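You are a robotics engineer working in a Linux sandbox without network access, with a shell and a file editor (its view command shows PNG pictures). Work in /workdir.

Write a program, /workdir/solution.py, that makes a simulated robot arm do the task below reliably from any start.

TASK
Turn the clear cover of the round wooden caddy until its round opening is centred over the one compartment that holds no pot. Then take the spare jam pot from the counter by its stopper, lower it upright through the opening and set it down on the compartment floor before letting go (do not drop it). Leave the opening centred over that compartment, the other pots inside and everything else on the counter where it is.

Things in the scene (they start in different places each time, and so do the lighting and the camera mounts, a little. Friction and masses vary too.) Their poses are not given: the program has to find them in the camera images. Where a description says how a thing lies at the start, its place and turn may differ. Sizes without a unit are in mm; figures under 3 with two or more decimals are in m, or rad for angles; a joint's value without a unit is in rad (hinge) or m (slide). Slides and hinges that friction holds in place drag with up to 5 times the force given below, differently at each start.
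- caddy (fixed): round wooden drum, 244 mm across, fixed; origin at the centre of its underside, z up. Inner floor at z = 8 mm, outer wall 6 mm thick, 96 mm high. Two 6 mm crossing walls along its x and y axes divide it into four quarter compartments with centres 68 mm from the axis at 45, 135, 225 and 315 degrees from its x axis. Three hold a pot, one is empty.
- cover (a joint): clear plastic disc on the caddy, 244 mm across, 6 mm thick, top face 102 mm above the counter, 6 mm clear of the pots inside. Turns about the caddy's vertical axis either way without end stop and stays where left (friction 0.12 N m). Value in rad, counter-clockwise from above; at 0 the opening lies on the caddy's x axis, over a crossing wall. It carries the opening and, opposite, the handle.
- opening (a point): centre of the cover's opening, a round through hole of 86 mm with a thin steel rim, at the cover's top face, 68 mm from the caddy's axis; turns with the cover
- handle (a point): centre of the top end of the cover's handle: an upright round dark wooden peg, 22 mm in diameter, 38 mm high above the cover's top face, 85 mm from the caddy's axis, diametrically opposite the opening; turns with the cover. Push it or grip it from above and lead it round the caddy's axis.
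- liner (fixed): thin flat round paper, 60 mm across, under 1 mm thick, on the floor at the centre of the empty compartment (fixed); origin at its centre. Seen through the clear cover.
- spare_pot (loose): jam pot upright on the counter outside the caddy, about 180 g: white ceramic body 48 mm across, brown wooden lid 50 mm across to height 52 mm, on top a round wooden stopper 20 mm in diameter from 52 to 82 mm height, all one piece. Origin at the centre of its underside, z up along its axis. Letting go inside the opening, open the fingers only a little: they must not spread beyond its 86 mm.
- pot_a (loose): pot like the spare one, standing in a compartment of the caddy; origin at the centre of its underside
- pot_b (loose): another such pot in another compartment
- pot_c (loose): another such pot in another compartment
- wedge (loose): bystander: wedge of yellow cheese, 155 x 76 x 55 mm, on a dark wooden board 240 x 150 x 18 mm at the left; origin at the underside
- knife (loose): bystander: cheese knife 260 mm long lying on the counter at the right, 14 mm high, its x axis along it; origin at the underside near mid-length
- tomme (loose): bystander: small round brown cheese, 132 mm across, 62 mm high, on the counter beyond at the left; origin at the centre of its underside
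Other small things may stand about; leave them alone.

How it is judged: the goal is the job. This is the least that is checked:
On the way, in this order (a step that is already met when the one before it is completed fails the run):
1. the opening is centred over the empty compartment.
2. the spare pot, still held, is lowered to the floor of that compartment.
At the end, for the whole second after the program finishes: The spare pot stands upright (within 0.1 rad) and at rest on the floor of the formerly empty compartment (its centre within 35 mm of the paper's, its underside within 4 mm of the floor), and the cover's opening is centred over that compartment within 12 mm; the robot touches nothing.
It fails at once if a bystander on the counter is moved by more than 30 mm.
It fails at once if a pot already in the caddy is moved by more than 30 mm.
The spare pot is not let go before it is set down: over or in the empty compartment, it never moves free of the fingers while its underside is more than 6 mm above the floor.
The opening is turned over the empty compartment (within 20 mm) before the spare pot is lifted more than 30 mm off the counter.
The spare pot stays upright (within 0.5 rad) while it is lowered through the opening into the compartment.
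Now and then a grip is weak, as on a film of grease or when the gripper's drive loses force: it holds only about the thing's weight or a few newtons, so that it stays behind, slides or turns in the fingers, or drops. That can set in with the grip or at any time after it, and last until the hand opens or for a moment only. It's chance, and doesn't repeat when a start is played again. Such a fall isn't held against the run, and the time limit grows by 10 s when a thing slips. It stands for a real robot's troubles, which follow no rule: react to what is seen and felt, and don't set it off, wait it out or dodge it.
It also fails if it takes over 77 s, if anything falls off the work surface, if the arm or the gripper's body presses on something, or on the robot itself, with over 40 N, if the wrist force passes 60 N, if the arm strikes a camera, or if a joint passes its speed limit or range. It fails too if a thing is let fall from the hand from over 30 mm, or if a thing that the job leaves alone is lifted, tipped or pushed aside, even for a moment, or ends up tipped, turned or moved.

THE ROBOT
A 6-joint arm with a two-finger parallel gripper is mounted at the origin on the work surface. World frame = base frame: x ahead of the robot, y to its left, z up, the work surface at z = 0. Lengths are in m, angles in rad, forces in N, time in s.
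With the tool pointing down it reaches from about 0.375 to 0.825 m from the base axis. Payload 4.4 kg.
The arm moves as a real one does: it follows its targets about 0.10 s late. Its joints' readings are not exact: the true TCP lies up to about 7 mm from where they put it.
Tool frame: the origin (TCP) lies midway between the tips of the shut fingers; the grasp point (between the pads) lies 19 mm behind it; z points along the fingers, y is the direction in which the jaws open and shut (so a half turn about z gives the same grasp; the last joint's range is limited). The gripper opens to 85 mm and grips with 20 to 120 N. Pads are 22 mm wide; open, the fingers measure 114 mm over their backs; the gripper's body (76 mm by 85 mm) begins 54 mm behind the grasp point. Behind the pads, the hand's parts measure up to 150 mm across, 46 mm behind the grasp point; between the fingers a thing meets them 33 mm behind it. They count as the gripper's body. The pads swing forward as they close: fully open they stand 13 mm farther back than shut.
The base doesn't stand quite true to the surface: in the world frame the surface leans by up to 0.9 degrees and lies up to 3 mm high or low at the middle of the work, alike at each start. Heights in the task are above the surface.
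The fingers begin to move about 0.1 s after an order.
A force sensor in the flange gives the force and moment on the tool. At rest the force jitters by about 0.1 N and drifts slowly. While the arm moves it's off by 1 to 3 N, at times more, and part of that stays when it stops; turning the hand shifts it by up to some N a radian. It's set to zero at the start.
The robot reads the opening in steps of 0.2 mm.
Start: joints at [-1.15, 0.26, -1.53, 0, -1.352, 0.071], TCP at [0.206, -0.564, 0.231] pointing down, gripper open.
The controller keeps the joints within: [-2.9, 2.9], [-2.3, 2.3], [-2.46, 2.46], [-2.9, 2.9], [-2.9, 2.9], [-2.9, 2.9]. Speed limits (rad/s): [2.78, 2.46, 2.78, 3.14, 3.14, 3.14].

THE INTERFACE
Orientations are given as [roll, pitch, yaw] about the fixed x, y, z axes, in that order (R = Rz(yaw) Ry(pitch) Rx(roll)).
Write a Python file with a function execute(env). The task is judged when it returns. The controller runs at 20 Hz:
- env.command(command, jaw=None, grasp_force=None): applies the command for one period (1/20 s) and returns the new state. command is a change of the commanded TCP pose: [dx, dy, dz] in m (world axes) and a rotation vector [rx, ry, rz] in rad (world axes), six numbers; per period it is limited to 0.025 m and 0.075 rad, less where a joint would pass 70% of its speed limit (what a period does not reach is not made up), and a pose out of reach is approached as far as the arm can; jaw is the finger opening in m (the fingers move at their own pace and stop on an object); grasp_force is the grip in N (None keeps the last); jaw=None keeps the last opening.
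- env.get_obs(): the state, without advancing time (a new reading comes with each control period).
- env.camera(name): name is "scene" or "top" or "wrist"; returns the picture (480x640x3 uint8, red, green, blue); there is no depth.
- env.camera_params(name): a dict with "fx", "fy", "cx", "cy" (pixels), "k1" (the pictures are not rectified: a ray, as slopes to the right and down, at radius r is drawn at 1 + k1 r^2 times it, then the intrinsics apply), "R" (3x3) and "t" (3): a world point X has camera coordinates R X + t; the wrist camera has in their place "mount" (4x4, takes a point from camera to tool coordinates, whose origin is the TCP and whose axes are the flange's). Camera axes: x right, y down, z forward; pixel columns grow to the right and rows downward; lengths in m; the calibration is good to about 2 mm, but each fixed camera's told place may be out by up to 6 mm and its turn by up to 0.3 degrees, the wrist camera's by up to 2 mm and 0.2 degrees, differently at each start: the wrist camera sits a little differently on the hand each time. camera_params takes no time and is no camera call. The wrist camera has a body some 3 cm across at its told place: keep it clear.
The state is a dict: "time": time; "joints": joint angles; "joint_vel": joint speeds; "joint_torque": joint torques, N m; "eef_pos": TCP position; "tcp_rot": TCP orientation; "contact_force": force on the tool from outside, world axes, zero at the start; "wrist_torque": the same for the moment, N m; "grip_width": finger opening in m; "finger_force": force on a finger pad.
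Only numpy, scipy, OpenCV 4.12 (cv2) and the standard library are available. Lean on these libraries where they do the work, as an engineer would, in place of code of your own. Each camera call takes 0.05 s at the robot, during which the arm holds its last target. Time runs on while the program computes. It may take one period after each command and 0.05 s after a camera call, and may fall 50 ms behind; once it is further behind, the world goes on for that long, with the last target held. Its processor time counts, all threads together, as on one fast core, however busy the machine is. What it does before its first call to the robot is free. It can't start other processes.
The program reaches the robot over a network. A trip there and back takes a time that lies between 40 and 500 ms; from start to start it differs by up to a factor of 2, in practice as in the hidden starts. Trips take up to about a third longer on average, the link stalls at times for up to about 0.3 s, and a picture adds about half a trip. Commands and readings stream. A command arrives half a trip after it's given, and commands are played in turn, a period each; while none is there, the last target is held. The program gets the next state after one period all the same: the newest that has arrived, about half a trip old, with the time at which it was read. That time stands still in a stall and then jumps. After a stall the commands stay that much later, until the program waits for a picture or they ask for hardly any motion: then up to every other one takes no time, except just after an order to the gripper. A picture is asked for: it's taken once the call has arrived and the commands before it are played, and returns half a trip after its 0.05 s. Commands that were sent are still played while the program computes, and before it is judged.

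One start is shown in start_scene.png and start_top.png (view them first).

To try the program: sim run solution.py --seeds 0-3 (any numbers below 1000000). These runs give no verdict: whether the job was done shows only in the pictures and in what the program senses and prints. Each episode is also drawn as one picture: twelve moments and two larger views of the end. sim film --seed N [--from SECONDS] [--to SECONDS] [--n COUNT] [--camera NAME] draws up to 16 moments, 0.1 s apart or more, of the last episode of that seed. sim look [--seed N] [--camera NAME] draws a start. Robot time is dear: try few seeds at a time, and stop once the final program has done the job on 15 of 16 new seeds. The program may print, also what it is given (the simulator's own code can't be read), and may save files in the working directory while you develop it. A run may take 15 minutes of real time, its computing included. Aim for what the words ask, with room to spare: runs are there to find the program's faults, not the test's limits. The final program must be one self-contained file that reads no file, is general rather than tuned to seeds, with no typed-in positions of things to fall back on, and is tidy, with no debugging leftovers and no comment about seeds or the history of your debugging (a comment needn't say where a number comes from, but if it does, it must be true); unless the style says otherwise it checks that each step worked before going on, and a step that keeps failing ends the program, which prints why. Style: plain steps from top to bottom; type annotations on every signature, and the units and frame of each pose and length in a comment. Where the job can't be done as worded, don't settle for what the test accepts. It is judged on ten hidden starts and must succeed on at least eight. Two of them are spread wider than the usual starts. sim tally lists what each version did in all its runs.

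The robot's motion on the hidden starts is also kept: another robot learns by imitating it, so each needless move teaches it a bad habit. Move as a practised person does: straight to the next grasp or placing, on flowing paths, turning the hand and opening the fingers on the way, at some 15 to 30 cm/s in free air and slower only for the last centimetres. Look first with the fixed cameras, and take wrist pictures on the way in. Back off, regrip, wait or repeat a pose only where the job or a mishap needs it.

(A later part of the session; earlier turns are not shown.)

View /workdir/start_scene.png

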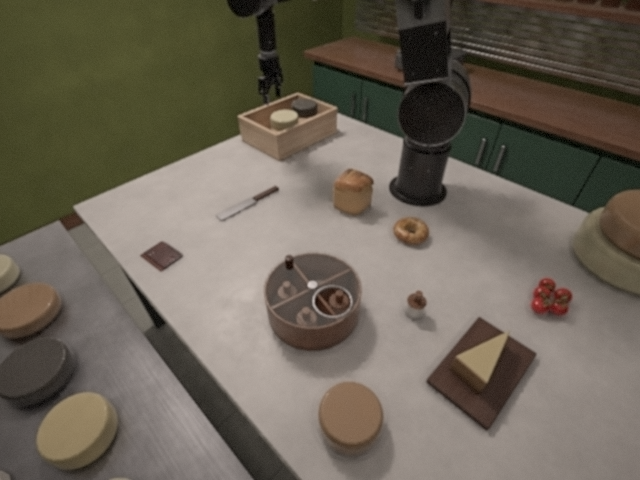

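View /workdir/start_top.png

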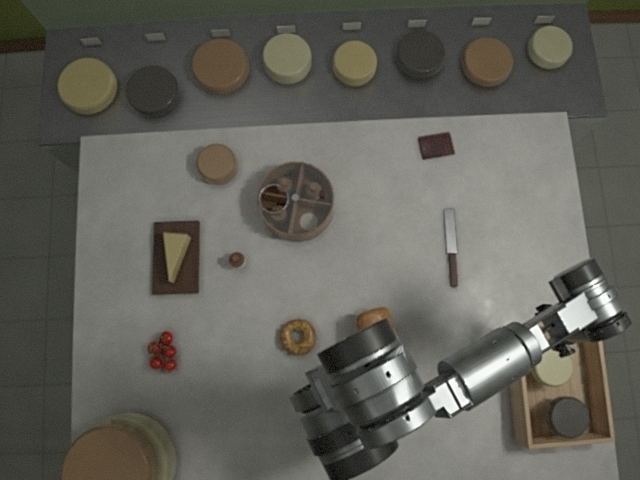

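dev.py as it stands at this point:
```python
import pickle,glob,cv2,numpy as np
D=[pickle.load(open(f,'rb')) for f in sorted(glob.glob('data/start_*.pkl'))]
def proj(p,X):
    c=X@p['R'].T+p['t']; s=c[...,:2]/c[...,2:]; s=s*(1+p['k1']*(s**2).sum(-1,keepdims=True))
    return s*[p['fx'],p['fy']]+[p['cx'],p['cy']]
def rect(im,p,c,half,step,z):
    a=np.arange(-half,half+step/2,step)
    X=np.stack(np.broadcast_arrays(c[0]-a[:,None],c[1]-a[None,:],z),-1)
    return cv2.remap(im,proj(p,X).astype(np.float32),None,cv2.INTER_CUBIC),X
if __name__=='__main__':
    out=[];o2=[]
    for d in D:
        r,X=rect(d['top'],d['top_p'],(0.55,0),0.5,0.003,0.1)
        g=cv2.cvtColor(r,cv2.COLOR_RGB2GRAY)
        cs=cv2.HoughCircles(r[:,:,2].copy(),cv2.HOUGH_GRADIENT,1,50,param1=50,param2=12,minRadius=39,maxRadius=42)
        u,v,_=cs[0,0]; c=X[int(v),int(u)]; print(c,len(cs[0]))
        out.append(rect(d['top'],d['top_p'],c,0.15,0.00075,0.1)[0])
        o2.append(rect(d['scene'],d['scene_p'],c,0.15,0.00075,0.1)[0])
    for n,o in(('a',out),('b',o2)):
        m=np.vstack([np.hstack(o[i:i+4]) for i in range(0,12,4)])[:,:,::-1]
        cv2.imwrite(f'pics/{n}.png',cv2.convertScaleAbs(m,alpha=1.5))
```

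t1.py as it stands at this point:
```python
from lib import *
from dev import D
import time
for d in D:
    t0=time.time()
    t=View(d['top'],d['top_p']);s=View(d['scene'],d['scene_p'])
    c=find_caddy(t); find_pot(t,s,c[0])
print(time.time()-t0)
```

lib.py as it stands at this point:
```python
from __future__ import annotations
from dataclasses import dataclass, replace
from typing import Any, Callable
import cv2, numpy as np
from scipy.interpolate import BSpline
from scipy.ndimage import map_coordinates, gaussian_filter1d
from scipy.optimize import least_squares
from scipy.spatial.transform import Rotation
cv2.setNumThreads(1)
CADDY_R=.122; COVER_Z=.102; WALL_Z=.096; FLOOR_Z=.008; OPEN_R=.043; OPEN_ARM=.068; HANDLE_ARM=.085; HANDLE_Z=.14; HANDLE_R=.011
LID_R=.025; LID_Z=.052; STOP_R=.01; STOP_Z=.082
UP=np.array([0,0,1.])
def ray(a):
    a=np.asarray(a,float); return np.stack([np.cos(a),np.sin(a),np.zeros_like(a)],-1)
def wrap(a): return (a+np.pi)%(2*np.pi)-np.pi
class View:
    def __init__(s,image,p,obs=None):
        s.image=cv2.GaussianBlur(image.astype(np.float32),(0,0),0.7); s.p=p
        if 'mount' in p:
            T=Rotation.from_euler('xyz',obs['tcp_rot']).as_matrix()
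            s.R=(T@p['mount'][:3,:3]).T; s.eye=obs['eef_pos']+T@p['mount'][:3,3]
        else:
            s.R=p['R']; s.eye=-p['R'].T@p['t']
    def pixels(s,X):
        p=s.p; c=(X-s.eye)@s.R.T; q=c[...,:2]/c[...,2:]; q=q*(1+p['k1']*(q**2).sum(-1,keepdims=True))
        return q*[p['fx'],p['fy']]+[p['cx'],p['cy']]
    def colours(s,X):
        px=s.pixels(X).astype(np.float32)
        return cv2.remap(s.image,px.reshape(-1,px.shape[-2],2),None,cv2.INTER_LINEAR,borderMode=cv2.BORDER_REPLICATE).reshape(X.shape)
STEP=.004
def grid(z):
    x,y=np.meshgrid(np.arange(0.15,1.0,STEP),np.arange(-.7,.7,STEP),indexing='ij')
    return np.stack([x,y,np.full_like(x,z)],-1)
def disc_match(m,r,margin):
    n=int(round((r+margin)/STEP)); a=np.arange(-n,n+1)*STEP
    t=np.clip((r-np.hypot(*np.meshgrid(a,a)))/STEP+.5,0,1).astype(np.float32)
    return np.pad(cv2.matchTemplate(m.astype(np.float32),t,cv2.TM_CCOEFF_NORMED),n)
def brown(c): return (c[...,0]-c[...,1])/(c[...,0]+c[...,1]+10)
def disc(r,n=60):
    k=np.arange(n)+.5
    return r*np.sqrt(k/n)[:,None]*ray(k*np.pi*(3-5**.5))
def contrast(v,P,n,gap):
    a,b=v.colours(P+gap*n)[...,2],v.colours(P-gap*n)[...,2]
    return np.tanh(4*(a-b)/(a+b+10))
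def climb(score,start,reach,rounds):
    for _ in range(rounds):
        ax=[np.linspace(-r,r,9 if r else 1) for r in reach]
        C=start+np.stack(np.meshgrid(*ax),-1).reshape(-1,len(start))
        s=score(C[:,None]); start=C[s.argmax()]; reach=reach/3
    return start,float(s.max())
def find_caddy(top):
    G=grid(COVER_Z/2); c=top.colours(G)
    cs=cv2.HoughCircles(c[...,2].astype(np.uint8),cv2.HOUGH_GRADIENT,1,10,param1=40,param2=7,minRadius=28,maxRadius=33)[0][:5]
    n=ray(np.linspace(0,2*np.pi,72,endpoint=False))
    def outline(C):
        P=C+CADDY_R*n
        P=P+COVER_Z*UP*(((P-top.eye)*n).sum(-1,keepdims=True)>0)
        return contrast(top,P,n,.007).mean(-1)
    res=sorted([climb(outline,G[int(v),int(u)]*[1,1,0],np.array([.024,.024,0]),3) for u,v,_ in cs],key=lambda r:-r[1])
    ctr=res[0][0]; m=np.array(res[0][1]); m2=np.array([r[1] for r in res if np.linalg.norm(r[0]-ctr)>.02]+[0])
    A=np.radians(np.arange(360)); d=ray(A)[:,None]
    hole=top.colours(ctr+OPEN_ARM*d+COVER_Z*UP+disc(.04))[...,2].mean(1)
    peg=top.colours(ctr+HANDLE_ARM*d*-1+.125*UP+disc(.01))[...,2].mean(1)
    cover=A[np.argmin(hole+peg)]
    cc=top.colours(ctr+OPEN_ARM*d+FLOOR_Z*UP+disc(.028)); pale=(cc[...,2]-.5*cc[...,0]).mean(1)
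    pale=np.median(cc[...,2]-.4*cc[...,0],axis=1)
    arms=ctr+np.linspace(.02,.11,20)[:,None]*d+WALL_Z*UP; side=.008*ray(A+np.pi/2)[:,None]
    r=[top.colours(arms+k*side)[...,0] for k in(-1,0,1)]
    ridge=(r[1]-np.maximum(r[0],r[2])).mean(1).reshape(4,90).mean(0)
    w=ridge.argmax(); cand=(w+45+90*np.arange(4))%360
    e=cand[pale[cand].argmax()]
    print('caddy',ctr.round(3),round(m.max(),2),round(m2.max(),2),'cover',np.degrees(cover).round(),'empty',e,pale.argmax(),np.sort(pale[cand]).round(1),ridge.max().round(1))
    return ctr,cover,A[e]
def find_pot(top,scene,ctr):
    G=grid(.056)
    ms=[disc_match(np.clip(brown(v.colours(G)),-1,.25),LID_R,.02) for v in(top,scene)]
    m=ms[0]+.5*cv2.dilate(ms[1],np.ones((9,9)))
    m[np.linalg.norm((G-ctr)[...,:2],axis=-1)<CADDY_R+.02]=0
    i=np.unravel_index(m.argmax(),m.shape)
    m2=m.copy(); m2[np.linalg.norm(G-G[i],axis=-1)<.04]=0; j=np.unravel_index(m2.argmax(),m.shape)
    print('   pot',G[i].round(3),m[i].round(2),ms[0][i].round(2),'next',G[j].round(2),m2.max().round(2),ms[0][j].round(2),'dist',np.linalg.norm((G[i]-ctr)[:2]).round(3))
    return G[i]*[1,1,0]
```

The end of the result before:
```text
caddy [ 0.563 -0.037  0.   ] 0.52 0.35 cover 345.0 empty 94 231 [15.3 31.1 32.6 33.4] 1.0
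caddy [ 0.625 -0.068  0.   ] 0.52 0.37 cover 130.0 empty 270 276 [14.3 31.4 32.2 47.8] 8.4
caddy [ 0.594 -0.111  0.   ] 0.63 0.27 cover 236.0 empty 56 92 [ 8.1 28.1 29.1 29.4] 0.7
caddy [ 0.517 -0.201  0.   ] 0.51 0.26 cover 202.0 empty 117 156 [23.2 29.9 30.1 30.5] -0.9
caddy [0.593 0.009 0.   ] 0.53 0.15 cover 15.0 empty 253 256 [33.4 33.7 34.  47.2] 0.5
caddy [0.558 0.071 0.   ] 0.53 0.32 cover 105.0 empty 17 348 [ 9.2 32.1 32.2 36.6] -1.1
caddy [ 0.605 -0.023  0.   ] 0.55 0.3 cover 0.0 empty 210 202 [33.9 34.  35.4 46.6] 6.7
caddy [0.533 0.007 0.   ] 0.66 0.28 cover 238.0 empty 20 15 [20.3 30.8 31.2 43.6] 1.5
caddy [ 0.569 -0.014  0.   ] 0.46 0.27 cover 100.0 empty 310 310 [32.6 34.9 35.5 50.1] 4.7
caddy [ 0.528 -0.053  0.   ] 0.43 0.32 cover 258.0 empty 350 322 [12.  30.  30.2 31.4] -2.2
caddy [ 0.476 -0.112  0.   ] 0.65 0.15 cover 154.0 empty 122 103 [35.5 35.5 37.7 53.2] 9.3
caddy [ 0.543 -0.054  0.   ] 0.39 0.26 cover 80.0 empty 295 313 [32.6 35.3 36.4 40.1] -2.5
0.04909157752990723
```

```bash
cd /workdir; cat > t2.py <<'E'
from lib import *
from dev import D
o=[];o2=[]
a=np.arange(-.15,.15,.001)
for d in D:
    t=View(d['top'],d['top_p']); c=find_caddy(t)[0]
    X=np.stack(np.broadcast_arrays(c[0]-a[:,None],c[1]-a[None,:],COVER_Z),-1)
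    col=t.colours(X); b=np.clip(brown(col)*1200+60,0,255).astype(np.uint8)
    im=np.clip(col*1.5,0,255).astype(np.uint8)[:,:,::-1].copy(); cv2.circle(im,(150,150),122,(0,255,0))
    b=cv2.cvtColor(b,cv2.COLOR_GRAY2BGR);cv2.circle(b,(150,150),122,(0,255,0))
    o.append(np.hstack([im,b]))
cv2.imwrite('pics/a.png',np.vstack([np.hstack(o[i:i+3]) for i in range(0,12,3)]))
E
python3 t2.py >/dev/null
```

View /workdir/pics/a.png

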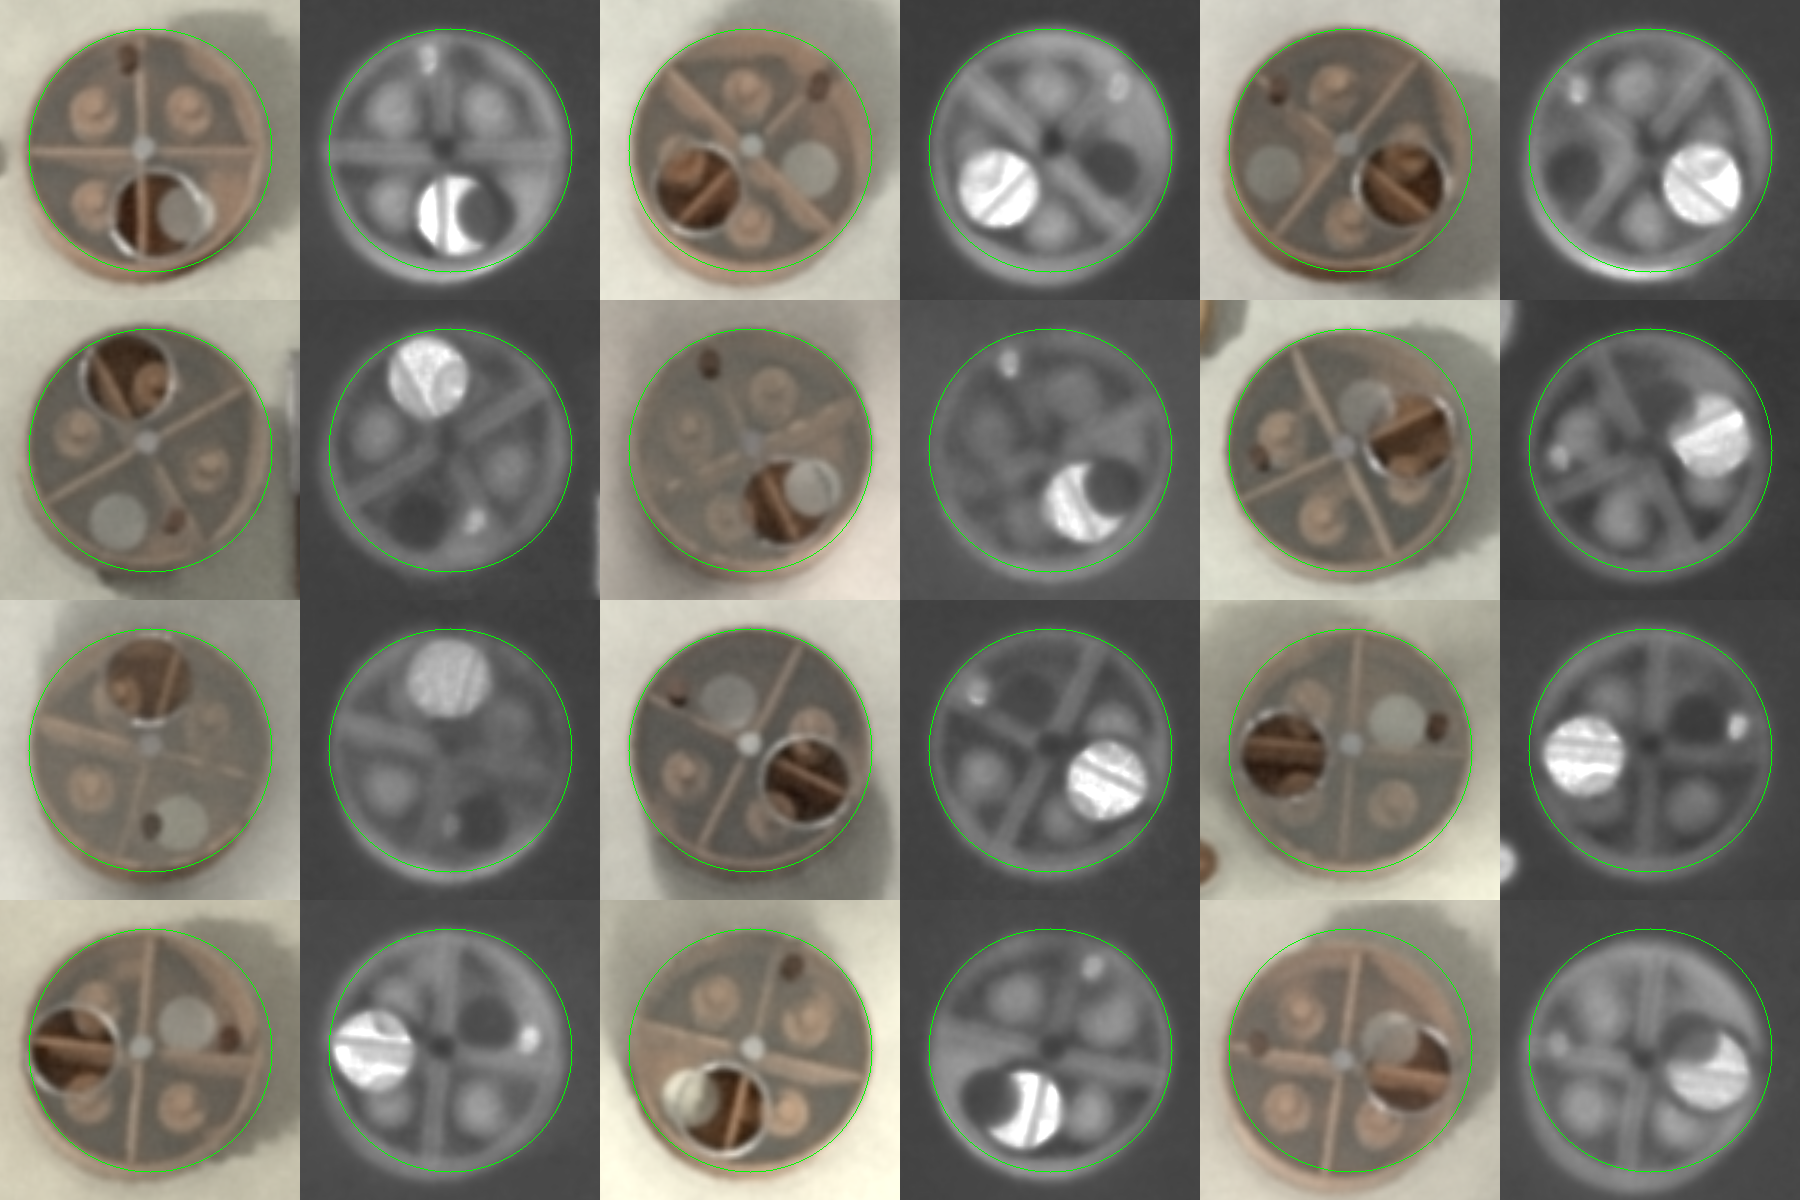

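```bash
cd /workdir; python3 - <<'E'
s=open('lib.py').read()
s=s.replace('''    a,b=v.colours(P+gap*n)[...,2],v.colours(P-gap*n)[...,2]
    return np.tanh(4*(a-b)/(a+b+10))''','''    a,b=brown(v.colours(P+gap*n)),brown(v.colours(P-gap*n))
    return np.tanh(20*(b-a))''').replace("contrast(top,P,n,.007)","contrast(top,P,n,.004)")
s=s.replace("hole=top.colours(ctr+OPEN_ARM*d+COVER_Z*UP+disc(.04))[...,2].mean(1)","hole=-brown(top.colours(ctr+OPEN_ARM*d+COVER_Z*UP+disc(.04))).mean(1)")
s=s.replace("peg=top.colours(ctr+HANDLE_ARM*d*-1+.125*UP+disc(.01))[...,2].mean(1)","peg=-brown(top.colours(ctr+HANDLE_ARM*d*-1+.125*UP+disc(.01))).mean(1)")
open('lib.py','w').write(s)
E
python3 t1.py | grep -v pot
cat lib.py > ex.py; cat >> ex.py <<'E'
import pickle,time
def execute(env):
    rec={}
    def snap(n,key):
        im=env.camera(n); o=env.get_obs(); p=env.camera_params(n); rec[key]=(im,p,o); return View(im,p,o)
    top=snap('top','top'); scene=snap('scene','scene')
    c,cov,emp=find_caddy(top); pot=find_pot(top,scene,c)
    o=env.get_obs(); st={'p':o['eef_pos'].copy(),'y':o['tcp_rot'][2]}
    def go(p,y,jaw):
        p0,y0=st['p'],st['y']; T=max(np.linalg.norm(p-p0)/.25,abs(y-y0)/.9,.8); n=int(T*20)+1
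        u=np.linspace(0,1,n+1); s=np.diff(.5-.5*np.cos(np.pi*u))
        for k in s: o=env.command(np.r_[(p-p0)*k,0,0,(y-y0)*k],jaw=jaw)
        st['p'],st['y']=p,y
        print('end',o['time'],(o['eef_pos']-p).round(4))
    def rep():
        o=env.get_obs(); print(' pic',o['time'],(o['eef_pos']-st['p']).round(4),o['tcp_rot'].round(3),round(st['y'],3),o['joints'].round(2),o['contact_force'].round(1))
    turn=wrap(emp-cov); b=np.arctan2(c[1],c[0])
    yaw=b+wrap(2*(cov+turn/2-b))/2-turn/2
    h=c-HANDLE_ARM*ray(cov)
    go(c-.04*ray(cov)+.24*UP,yaw,.06); snap('wrist','caddy'); rep()
    go(pot+.19*UP,yaw+turn,.05); snap('wrist','pot'); rep(); snap('top','top2'); rep(); snap('scene','scene2')
    pickle.dump(rec,open('data/ex_%d.pkl'%int(time.time()*1000),'wb'))
E
sim run ex.py --seeds 0-7; ls pics
cat > t3.py <<'E'
import pickle,glob,cv2,numpy as np
E=[pickle.load(open(f,'rb')) for f in sorted(glob.glob('data/ex_*.pkl'))]
for k in('caddy','pot','top2','scene2'):
    ims=[e[k][0][:,:,::-1] for e in E]; ims.append(ims[0]*0)
    cv2.imwrite(f'pics/{k}.png',np.vstack([np.hstack(ims[i:i+3]) for i in range(0,9,3)]))
E
python3 t3.py
```

View /workdir/pics/caddy.png

View /workdir/pics/pot.png

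View /workdir/pics/top2.png

```text
caddy [ 0.563 -0.031  0.   ] 0.55 0.15 cover 350.0 empty 225 229 [31.8 33.5 34.  43. ] 13.1
caddy [ 0.627 -0.069  0.   ] 0.52 0.14 cover 129.0 empty 271 275 [14.6 31.9 33.1 48.1] 7.1
caddy [ 0.597 -0.109  0.   ] 0.52 0.15 cover 57.0 empty 96 97 [10.5 28.8 29.8 40.9] 8.3
caddy [ 0.521 -0.198  0.   ] 0.35 0.16 cover 16.0 empty 165 160 [19.3 30.1 31.6 45.9] 6.3
caddy [0.596 0.009 0.   ] 0.29 0.07 cover 16.0 empty 252 256 [33.4 33.9 34.3 47.7] 2.5
caddy [0.557 0.077 0.   ] 0.36 0.21 cover 104.0 empty 341 344 [31.4 33.2 33.4 42.5] 5.6
caddy [ 0.608 -0.024  0.   ] 0.41 0.14 cover 358.0 empty 210 210 [33.3 34.1 35.3 46.7] 6.7
caddy [0.535 0.007 0.   ] 0.35 0.19 cover 237.0 empty 19 15 [23.8 31.2 31.6 43.7] 7.4
caddy [ 0.573 -0.016  0.   ] 0.32 0.12 cover 100.0 empty 311 309 [33.9 35.2 35.7 50.1] 6.9
caddy [ 0.529 -0.045  0.   ] 0.4 0.14 cover 94.0 empty 309 313 [30.9 31.2 32.1 47.1] 10.5
caddy [ 0.477 -0.114  0.   ] 0.43 0.1 cover 337.0 empty 121 115 [35.4 35.7 37.3 54.2] 11.3
caddy [ 0.531 -0.045  0.   ] 0.44 0.13 cover 87.0 empty 306 310 [34.  36.  36.2 41.9] 13.1
0.05121040344238281
seed 0: ran (7.55 s, 0.05 s of it while the program computed)
  peaks (forces smoothed over 0.04 s; joint_speed as a share of its limit): {'wrist_N': 0.77, 'joint_speed': 0.52}
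  printed:
    caddy [ 0.563 -0.031  0.   ] 0.54 0.14 cover 351.0 empty 225 229 [31.9 33.  34.4 42.9] 13.1
       pot [0.55  0.176 0.056] 1.4 0.94 next [ 0.28 -0.08  0.06] 0.9 0.71 dist 0.207
    end 2.9417 [-0.0065 -0.0077  0.001 ]
     pic 3.15 [ 0.0001 -0.0002 -0.0001] [-3.142 -0.    -0.156] -0.157 [ 0.03  0.06 -1.74  0.   -1.34  0.19] [-8.8 -3.6 -1.1]
    end 5.6 [-0.0034 -0.0055  0.0027]
     pic 5.8083 [-0.0015 -0.0013  0.0016] [ 3.140e+00 -3.000e-03 -2.355e+00] -2.356 [ 0.38  0.23 -1.65  0.   -1.27  2.74] [ 6.9 -5.9 -0.4]
     pic 6.0 [-0.0005 -0.0009  0.0013] [ 3.141e+00 -1.000e-03 -2.357e+00] -2.356 [ 0.38  0.23 -1.65  0.   -1.27  2.74] [ 7.5 -6.5  0. ]
seed 1: ran (6.31 s, 0.05 s of it while the program computed)
  peaks (forces smoothed over 0.04 s; joint_speed as a share of its limit): {'wrist_N': 1.0, 'joint_speed': 0.59}
  printed:
    caddy [ 0.627 -0.069  0.   ] 0.51 0.14 cover 328.0 empty 271 271 [14.8 31.4 33.4 48.4] 7.4
       pot [0.614 0.24  0.056] 1.4 0.94 next [0.6  0.58 0.06] 0.85 0.64 dist 0.309
    end 3.0 [-0.0049 -0.006   0.0011]
     pic 3.1917 [-0.     -0.0003 -0.0009] [ 3.141e+00  1.000e-03 -5.580e-01] -0.559 [-0.01  0.24 -1.53  0.   -1.37  0.55] [ 2.8  3.8 -0.5]
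    end 4.3917 [-0.0049 -0.0186  0.0045]
     pic 4.5917 [-0.0029 -0.0009 -0.0001] [ 3.134e+00 -3.000e-03 -1.548e+00] -1.553 [ 0.44  0.44 -1.38  0.   -1.32  1.99] [-1.9 -0.4 -0.1]
     pic 4.7833 [-0.0013 -0.0002 -0.0001] [ 3.138e+00 -2.000e-03 -1.552e+00] -1.553 [ 0.44  0.44 -1.38  0.   -1.32  1.99] [-1.8 -0.4  0. ]
seed 2: ran (6.17 s, 0.05 s of it while the program computed)
  peaks (forces smoothed over 0.04 s; joint_speed as a share of its limit): {'wrist_N': 1.35, 'joint_speed': 0.26}
  printed:
    caddy [ 0.597 -0.109  0.   ] 0.52 0.15 cover 57.0 empty 96 96 [10.5 29.  29.8 40.9] 7.8
       pot [0.474 0.144 0.056] 1.4 0.94 next [ 0.22 -0.64  0.06] 0.87 0.66 dist 0.281
    end 2.8583 [-0.0068 -0.0047  0.0007]
     pic 3.0417 [-0.     -0.      0.0009] [ 3.14e+00 -1.00e-03  9.94e-01] 0.995 [-0.17  0.23 -1.54  0.   -1.36 -1.16] [-2.2  2.4  0.3]
    end 4.2917 [ 0.0041 -0.015   0.0052]
     pic 4.475 [-0.0005  0.0009  0.0022] [-3.141  0.     1.678] 1.676 [ 0.38  0.02 -1.88  0.   -1.25 -1.29] [-3.7  3.2  0.2]
     pic 4.65 [0.0001 0.0011 0.0021] [ 3.14  -0.     1.678] 1.676 [ 0.38  0.02 -1.88  0.   -1.25 -1.29] [-3.1  2.1  0.4]
seed 3: ran (7.59 s, 0.05 s of it while the program computed)
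  peaks (forces smoothed over 0.04 s; joint_speed as a share of its limit): {'wrist_N': 0.83, 'joint_speed': 0.67}
  printed:
    caddy [ 0.521 -0.199  0.   ] 0.36 0.16 cover 16.0 empty 165 165 [19.3 30.2 31.5 46.3] 4.7
       pot [0.382 0.384 0.056] 1.4 0.94 next [0.51 0.52 0.06] 0.85 0.5 dist 0.599
    end 2.3333 [-0.011  -0.014   0.0014]
     pic 2.5833 [-0.0008 -0.0004  0.0006] [-3.14e+00  2.00e-03 -2.86e+00] -2.862 [-0.33  0.06 -1.74  0.   -1.34  2.53] [-0.3 -3.  -1. ]
    end 5.4833 [-0.0033 -0.0131  0.    ]
     pic 5.7333 [-0.0009 -0.0011  0.0004] [ 3.139e+00  1.000e-03 -2.620e-01] -0.262 [ 0.87  0.14 -1.75  0.   -1.25  1.13] [-1.3 -0.1  0.1]
     pic 5.9917 [-0.0006 -0.0007  0.0004] [ 3.141e+00  1.000e-03 -2.610e-01] -0.262 [ 0.87  0.14 -1.75  0.   -1.25  1.13] [-1.6 -0.1 -0.8]
seed 4: ran (8.02 s, 0.05 s of it while the program computed)
  peaks (forces smoothed over 0.04 s; joint_speed as a share of its limit): {'wrist_N': 1.26, 'joint_speed': 0.55}
  printed:
    caddy [0.596 0.009 0.   ] 0.29 0.1 cover 16.0 empty 252 254 [33.5 33.8 34.3 47.7] 2.6
       pot [0.562 0.348 0.056] 1.4 0.95 next [ 0.28 -0.08  0.06] 0.89 0.66 dist 0.341
    end 3.1 [-0.007  -0.0089  0.0012]
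     pic 3.3333 [-0.     -0.0003 -0.0007] [-3.141e+00  1.000e-03  2.790e-01] 0.279 [ 0.07  0.15 -1.65  0.   -1.35 -0.21] [ 7.4 -0.8  0.9]
    end 5.7833 [-0.0007 -0.0248  0.0042]
     pic 6.2 [ 0.0011 -0.0004  0.0006] [-3.140e+00  2.000e-03 -1.884e+00] -1.885 [ 0.62  0.44 -1.38  0.   -1.31  2.5 ] [ 0.3  3.1 -0.1]
     pic 6.4417 [ 0.0004 -0.0009  0.0006] [-3.141e+00  1.000e-03 -1.886e+00] -1.885 [ 0.62  0.44 -1.38  0.   -1.32  2.5 ] [-0.2  2.4  0.7]
seed 5: ran (8.27 s, 0.05 s of it while the program computed)
  peaks (forces smoothed over 0.04 s; joint_speed as a share of its limit): {'wrist_N': 0.57, 'joint_speed': 0.6}
  printed:
    caddy [0.557 0.077 0.   ] 0.36 0.14 cover 104.0 empty 341 342 [31.5 33.1 33.6 42.5] 5.7
       pot [0.406 0.404 0.056] 1.28 0.83 next [ 0.63 -0.39  0.06] 0.87 0.65 dist 0.361
    end 3.6833 [-0.0076 -0.0086  0.0005]
     pic 4.0083 [-0.0004 -0.0008  0.0001] [ 3.142 -0.     1.814] 1.815 [ 0.14  0.17 -1.62  0.   -1.35 -1.67] [ 2.  -7.9  0.4]
    end 6.4083 [-0.0002 -0.008   0.0015]
     pic 6.5917 [-0.0017 -0.0016  0.0006] [ 3.136e+00  2.000e-03 -3.270e-01] -0.332 [ 0.86  0.22 -1.66  0.   -1.27  1.18] [-2.  -2.9  0.1]
     pic 6.7667 [-0.001  -0.0008  0.0006] [ 3.139e+00  1.000e-03 -3.300e-01] -0.332 [ 0.86  0.22 -1.66  0.   -1.26  1.19] [-1.6 -3.7  0.2]
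seed 6: ran (7.92 s, 0.06 s of it while the program computed)
  peaks (forces smoothed over 0.04 s; joint_speed as a share of its limit): {'wrist_N': 1.09, 'joint_speed': 0.52}
  printed:
    caddy [ 0.608 -0.023  0.   ] 0.42 0.12 cover 359.0 empty 210 205 [33.2 33.8 35.3 46.8] 7.1
       pot [0.594 0.244 0.056] 1.41 0.95 next [ 0.24 -0.56  0.06] 0.95 0.71 dist 0.268
    end 3.0 [-0.0037 -0.0051  0.001 ]
     pic 3.1583 [ 0.     -0.0004 -0.0007] [-3.142e+00  1.000e-03 -1.800e-02] -0.017 [ 0.03  0.17 -1.61  0.   -1.35  0.05] [-6.4 -1.   0.5]
    end 6.05 [ 0.0102 -0.0307  0.0018]
     pic 6.2583 [ 0.0137 -0.037  -0.0016] [ 3.088  0.013 -2.551] -2.618 [ 0.36  0.4  -1.44  0.06 -1.31  2.9 ] [ 2.9 -5.1  0.6]
     pic 6.4167 [ 0.0139 -0.0367 -0.0016] [ 3.088  0.014 -2.551] -2.618 [ 0.36  0.4  -1.44  0.06 -1.3   2.9 ] [ 2.5 -5.2  0.3]
seed 7: ran (8.02 s, 0.05 s of it while the program computed)
  peaks (forces smoothed over 0.04 s; joint_speed as a share of its limit): {'wrist_N': 0.73, 'joint_speed': 0.43}
  printed:
    caddy [0.536 0.007 0.   ] 0.35 0.21 cover 238.0 empty 19 21 [26.7 31.  31.6 44. ] 11.0
       pot [0.454 0.204 0.056] 1.4 0.94 next [ 0.21 -0.64  0.06] 0.89 0.65 dist 0.214
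    end 3.175 [-0.006  -0.0067  0.0001]
     pic 3.3667 [-0.0003 -0.0002  0.0009] [-3.140e+00  2.000e-03 -2.128e+00] -2.129 [ 0.15  0.14 -1.64  0.   -1.35  2.28] [ 0.  -3.4  0.2]
    end 6.1083 [ 0.002  -0.0022  0.0026]
     pic 6.3083 [ 0.0003 -0.0003  0.0008] [3.141e+00 3.000e-03 3.300e-01] 0.332 [ 0.51  0.03 -1.87  0.   -1.25  0.18] [-4.8  1.3  0.7]
     pic 6.4917 [ 0.0001 -0.0004  0.001 ] [3.142e+00 1.000e-03 3.310e-01] 0.332 [ 0.51  0.02 -1.87  0.   -1.25  0.18] [-4.5  1.5  1.2]
seed 0 drawn, picture: /workdir/pics/film_20_0.png
seed 1 drawn, picture: /workdir/pics/film_20_1.png
seed 2 drawn, picture: /workdir/pics/film_20_2.png
seed 3 drawn, picture: /workdir/pics/film_20_3.png
seed 4 drawn, picture: /workdir/pics/film_20_4.png
seed 5 drawn, picture: /workdir/pics/film_20_5.png
seed 6 drawn, picture: /workdir/pics/film_20_6.png
seed 7 drawn, picture: /workdir/pics/film_20_7.png
8 run
a.png
b.png
film_20_0.png
film_20_1.png
film_20_2.png
film_20_3.png
film_20_4.png
film_20_5.png
film_20_6.png
film_20_7.png
look_1.png
m_scene.png
m_top.png
w.png
```

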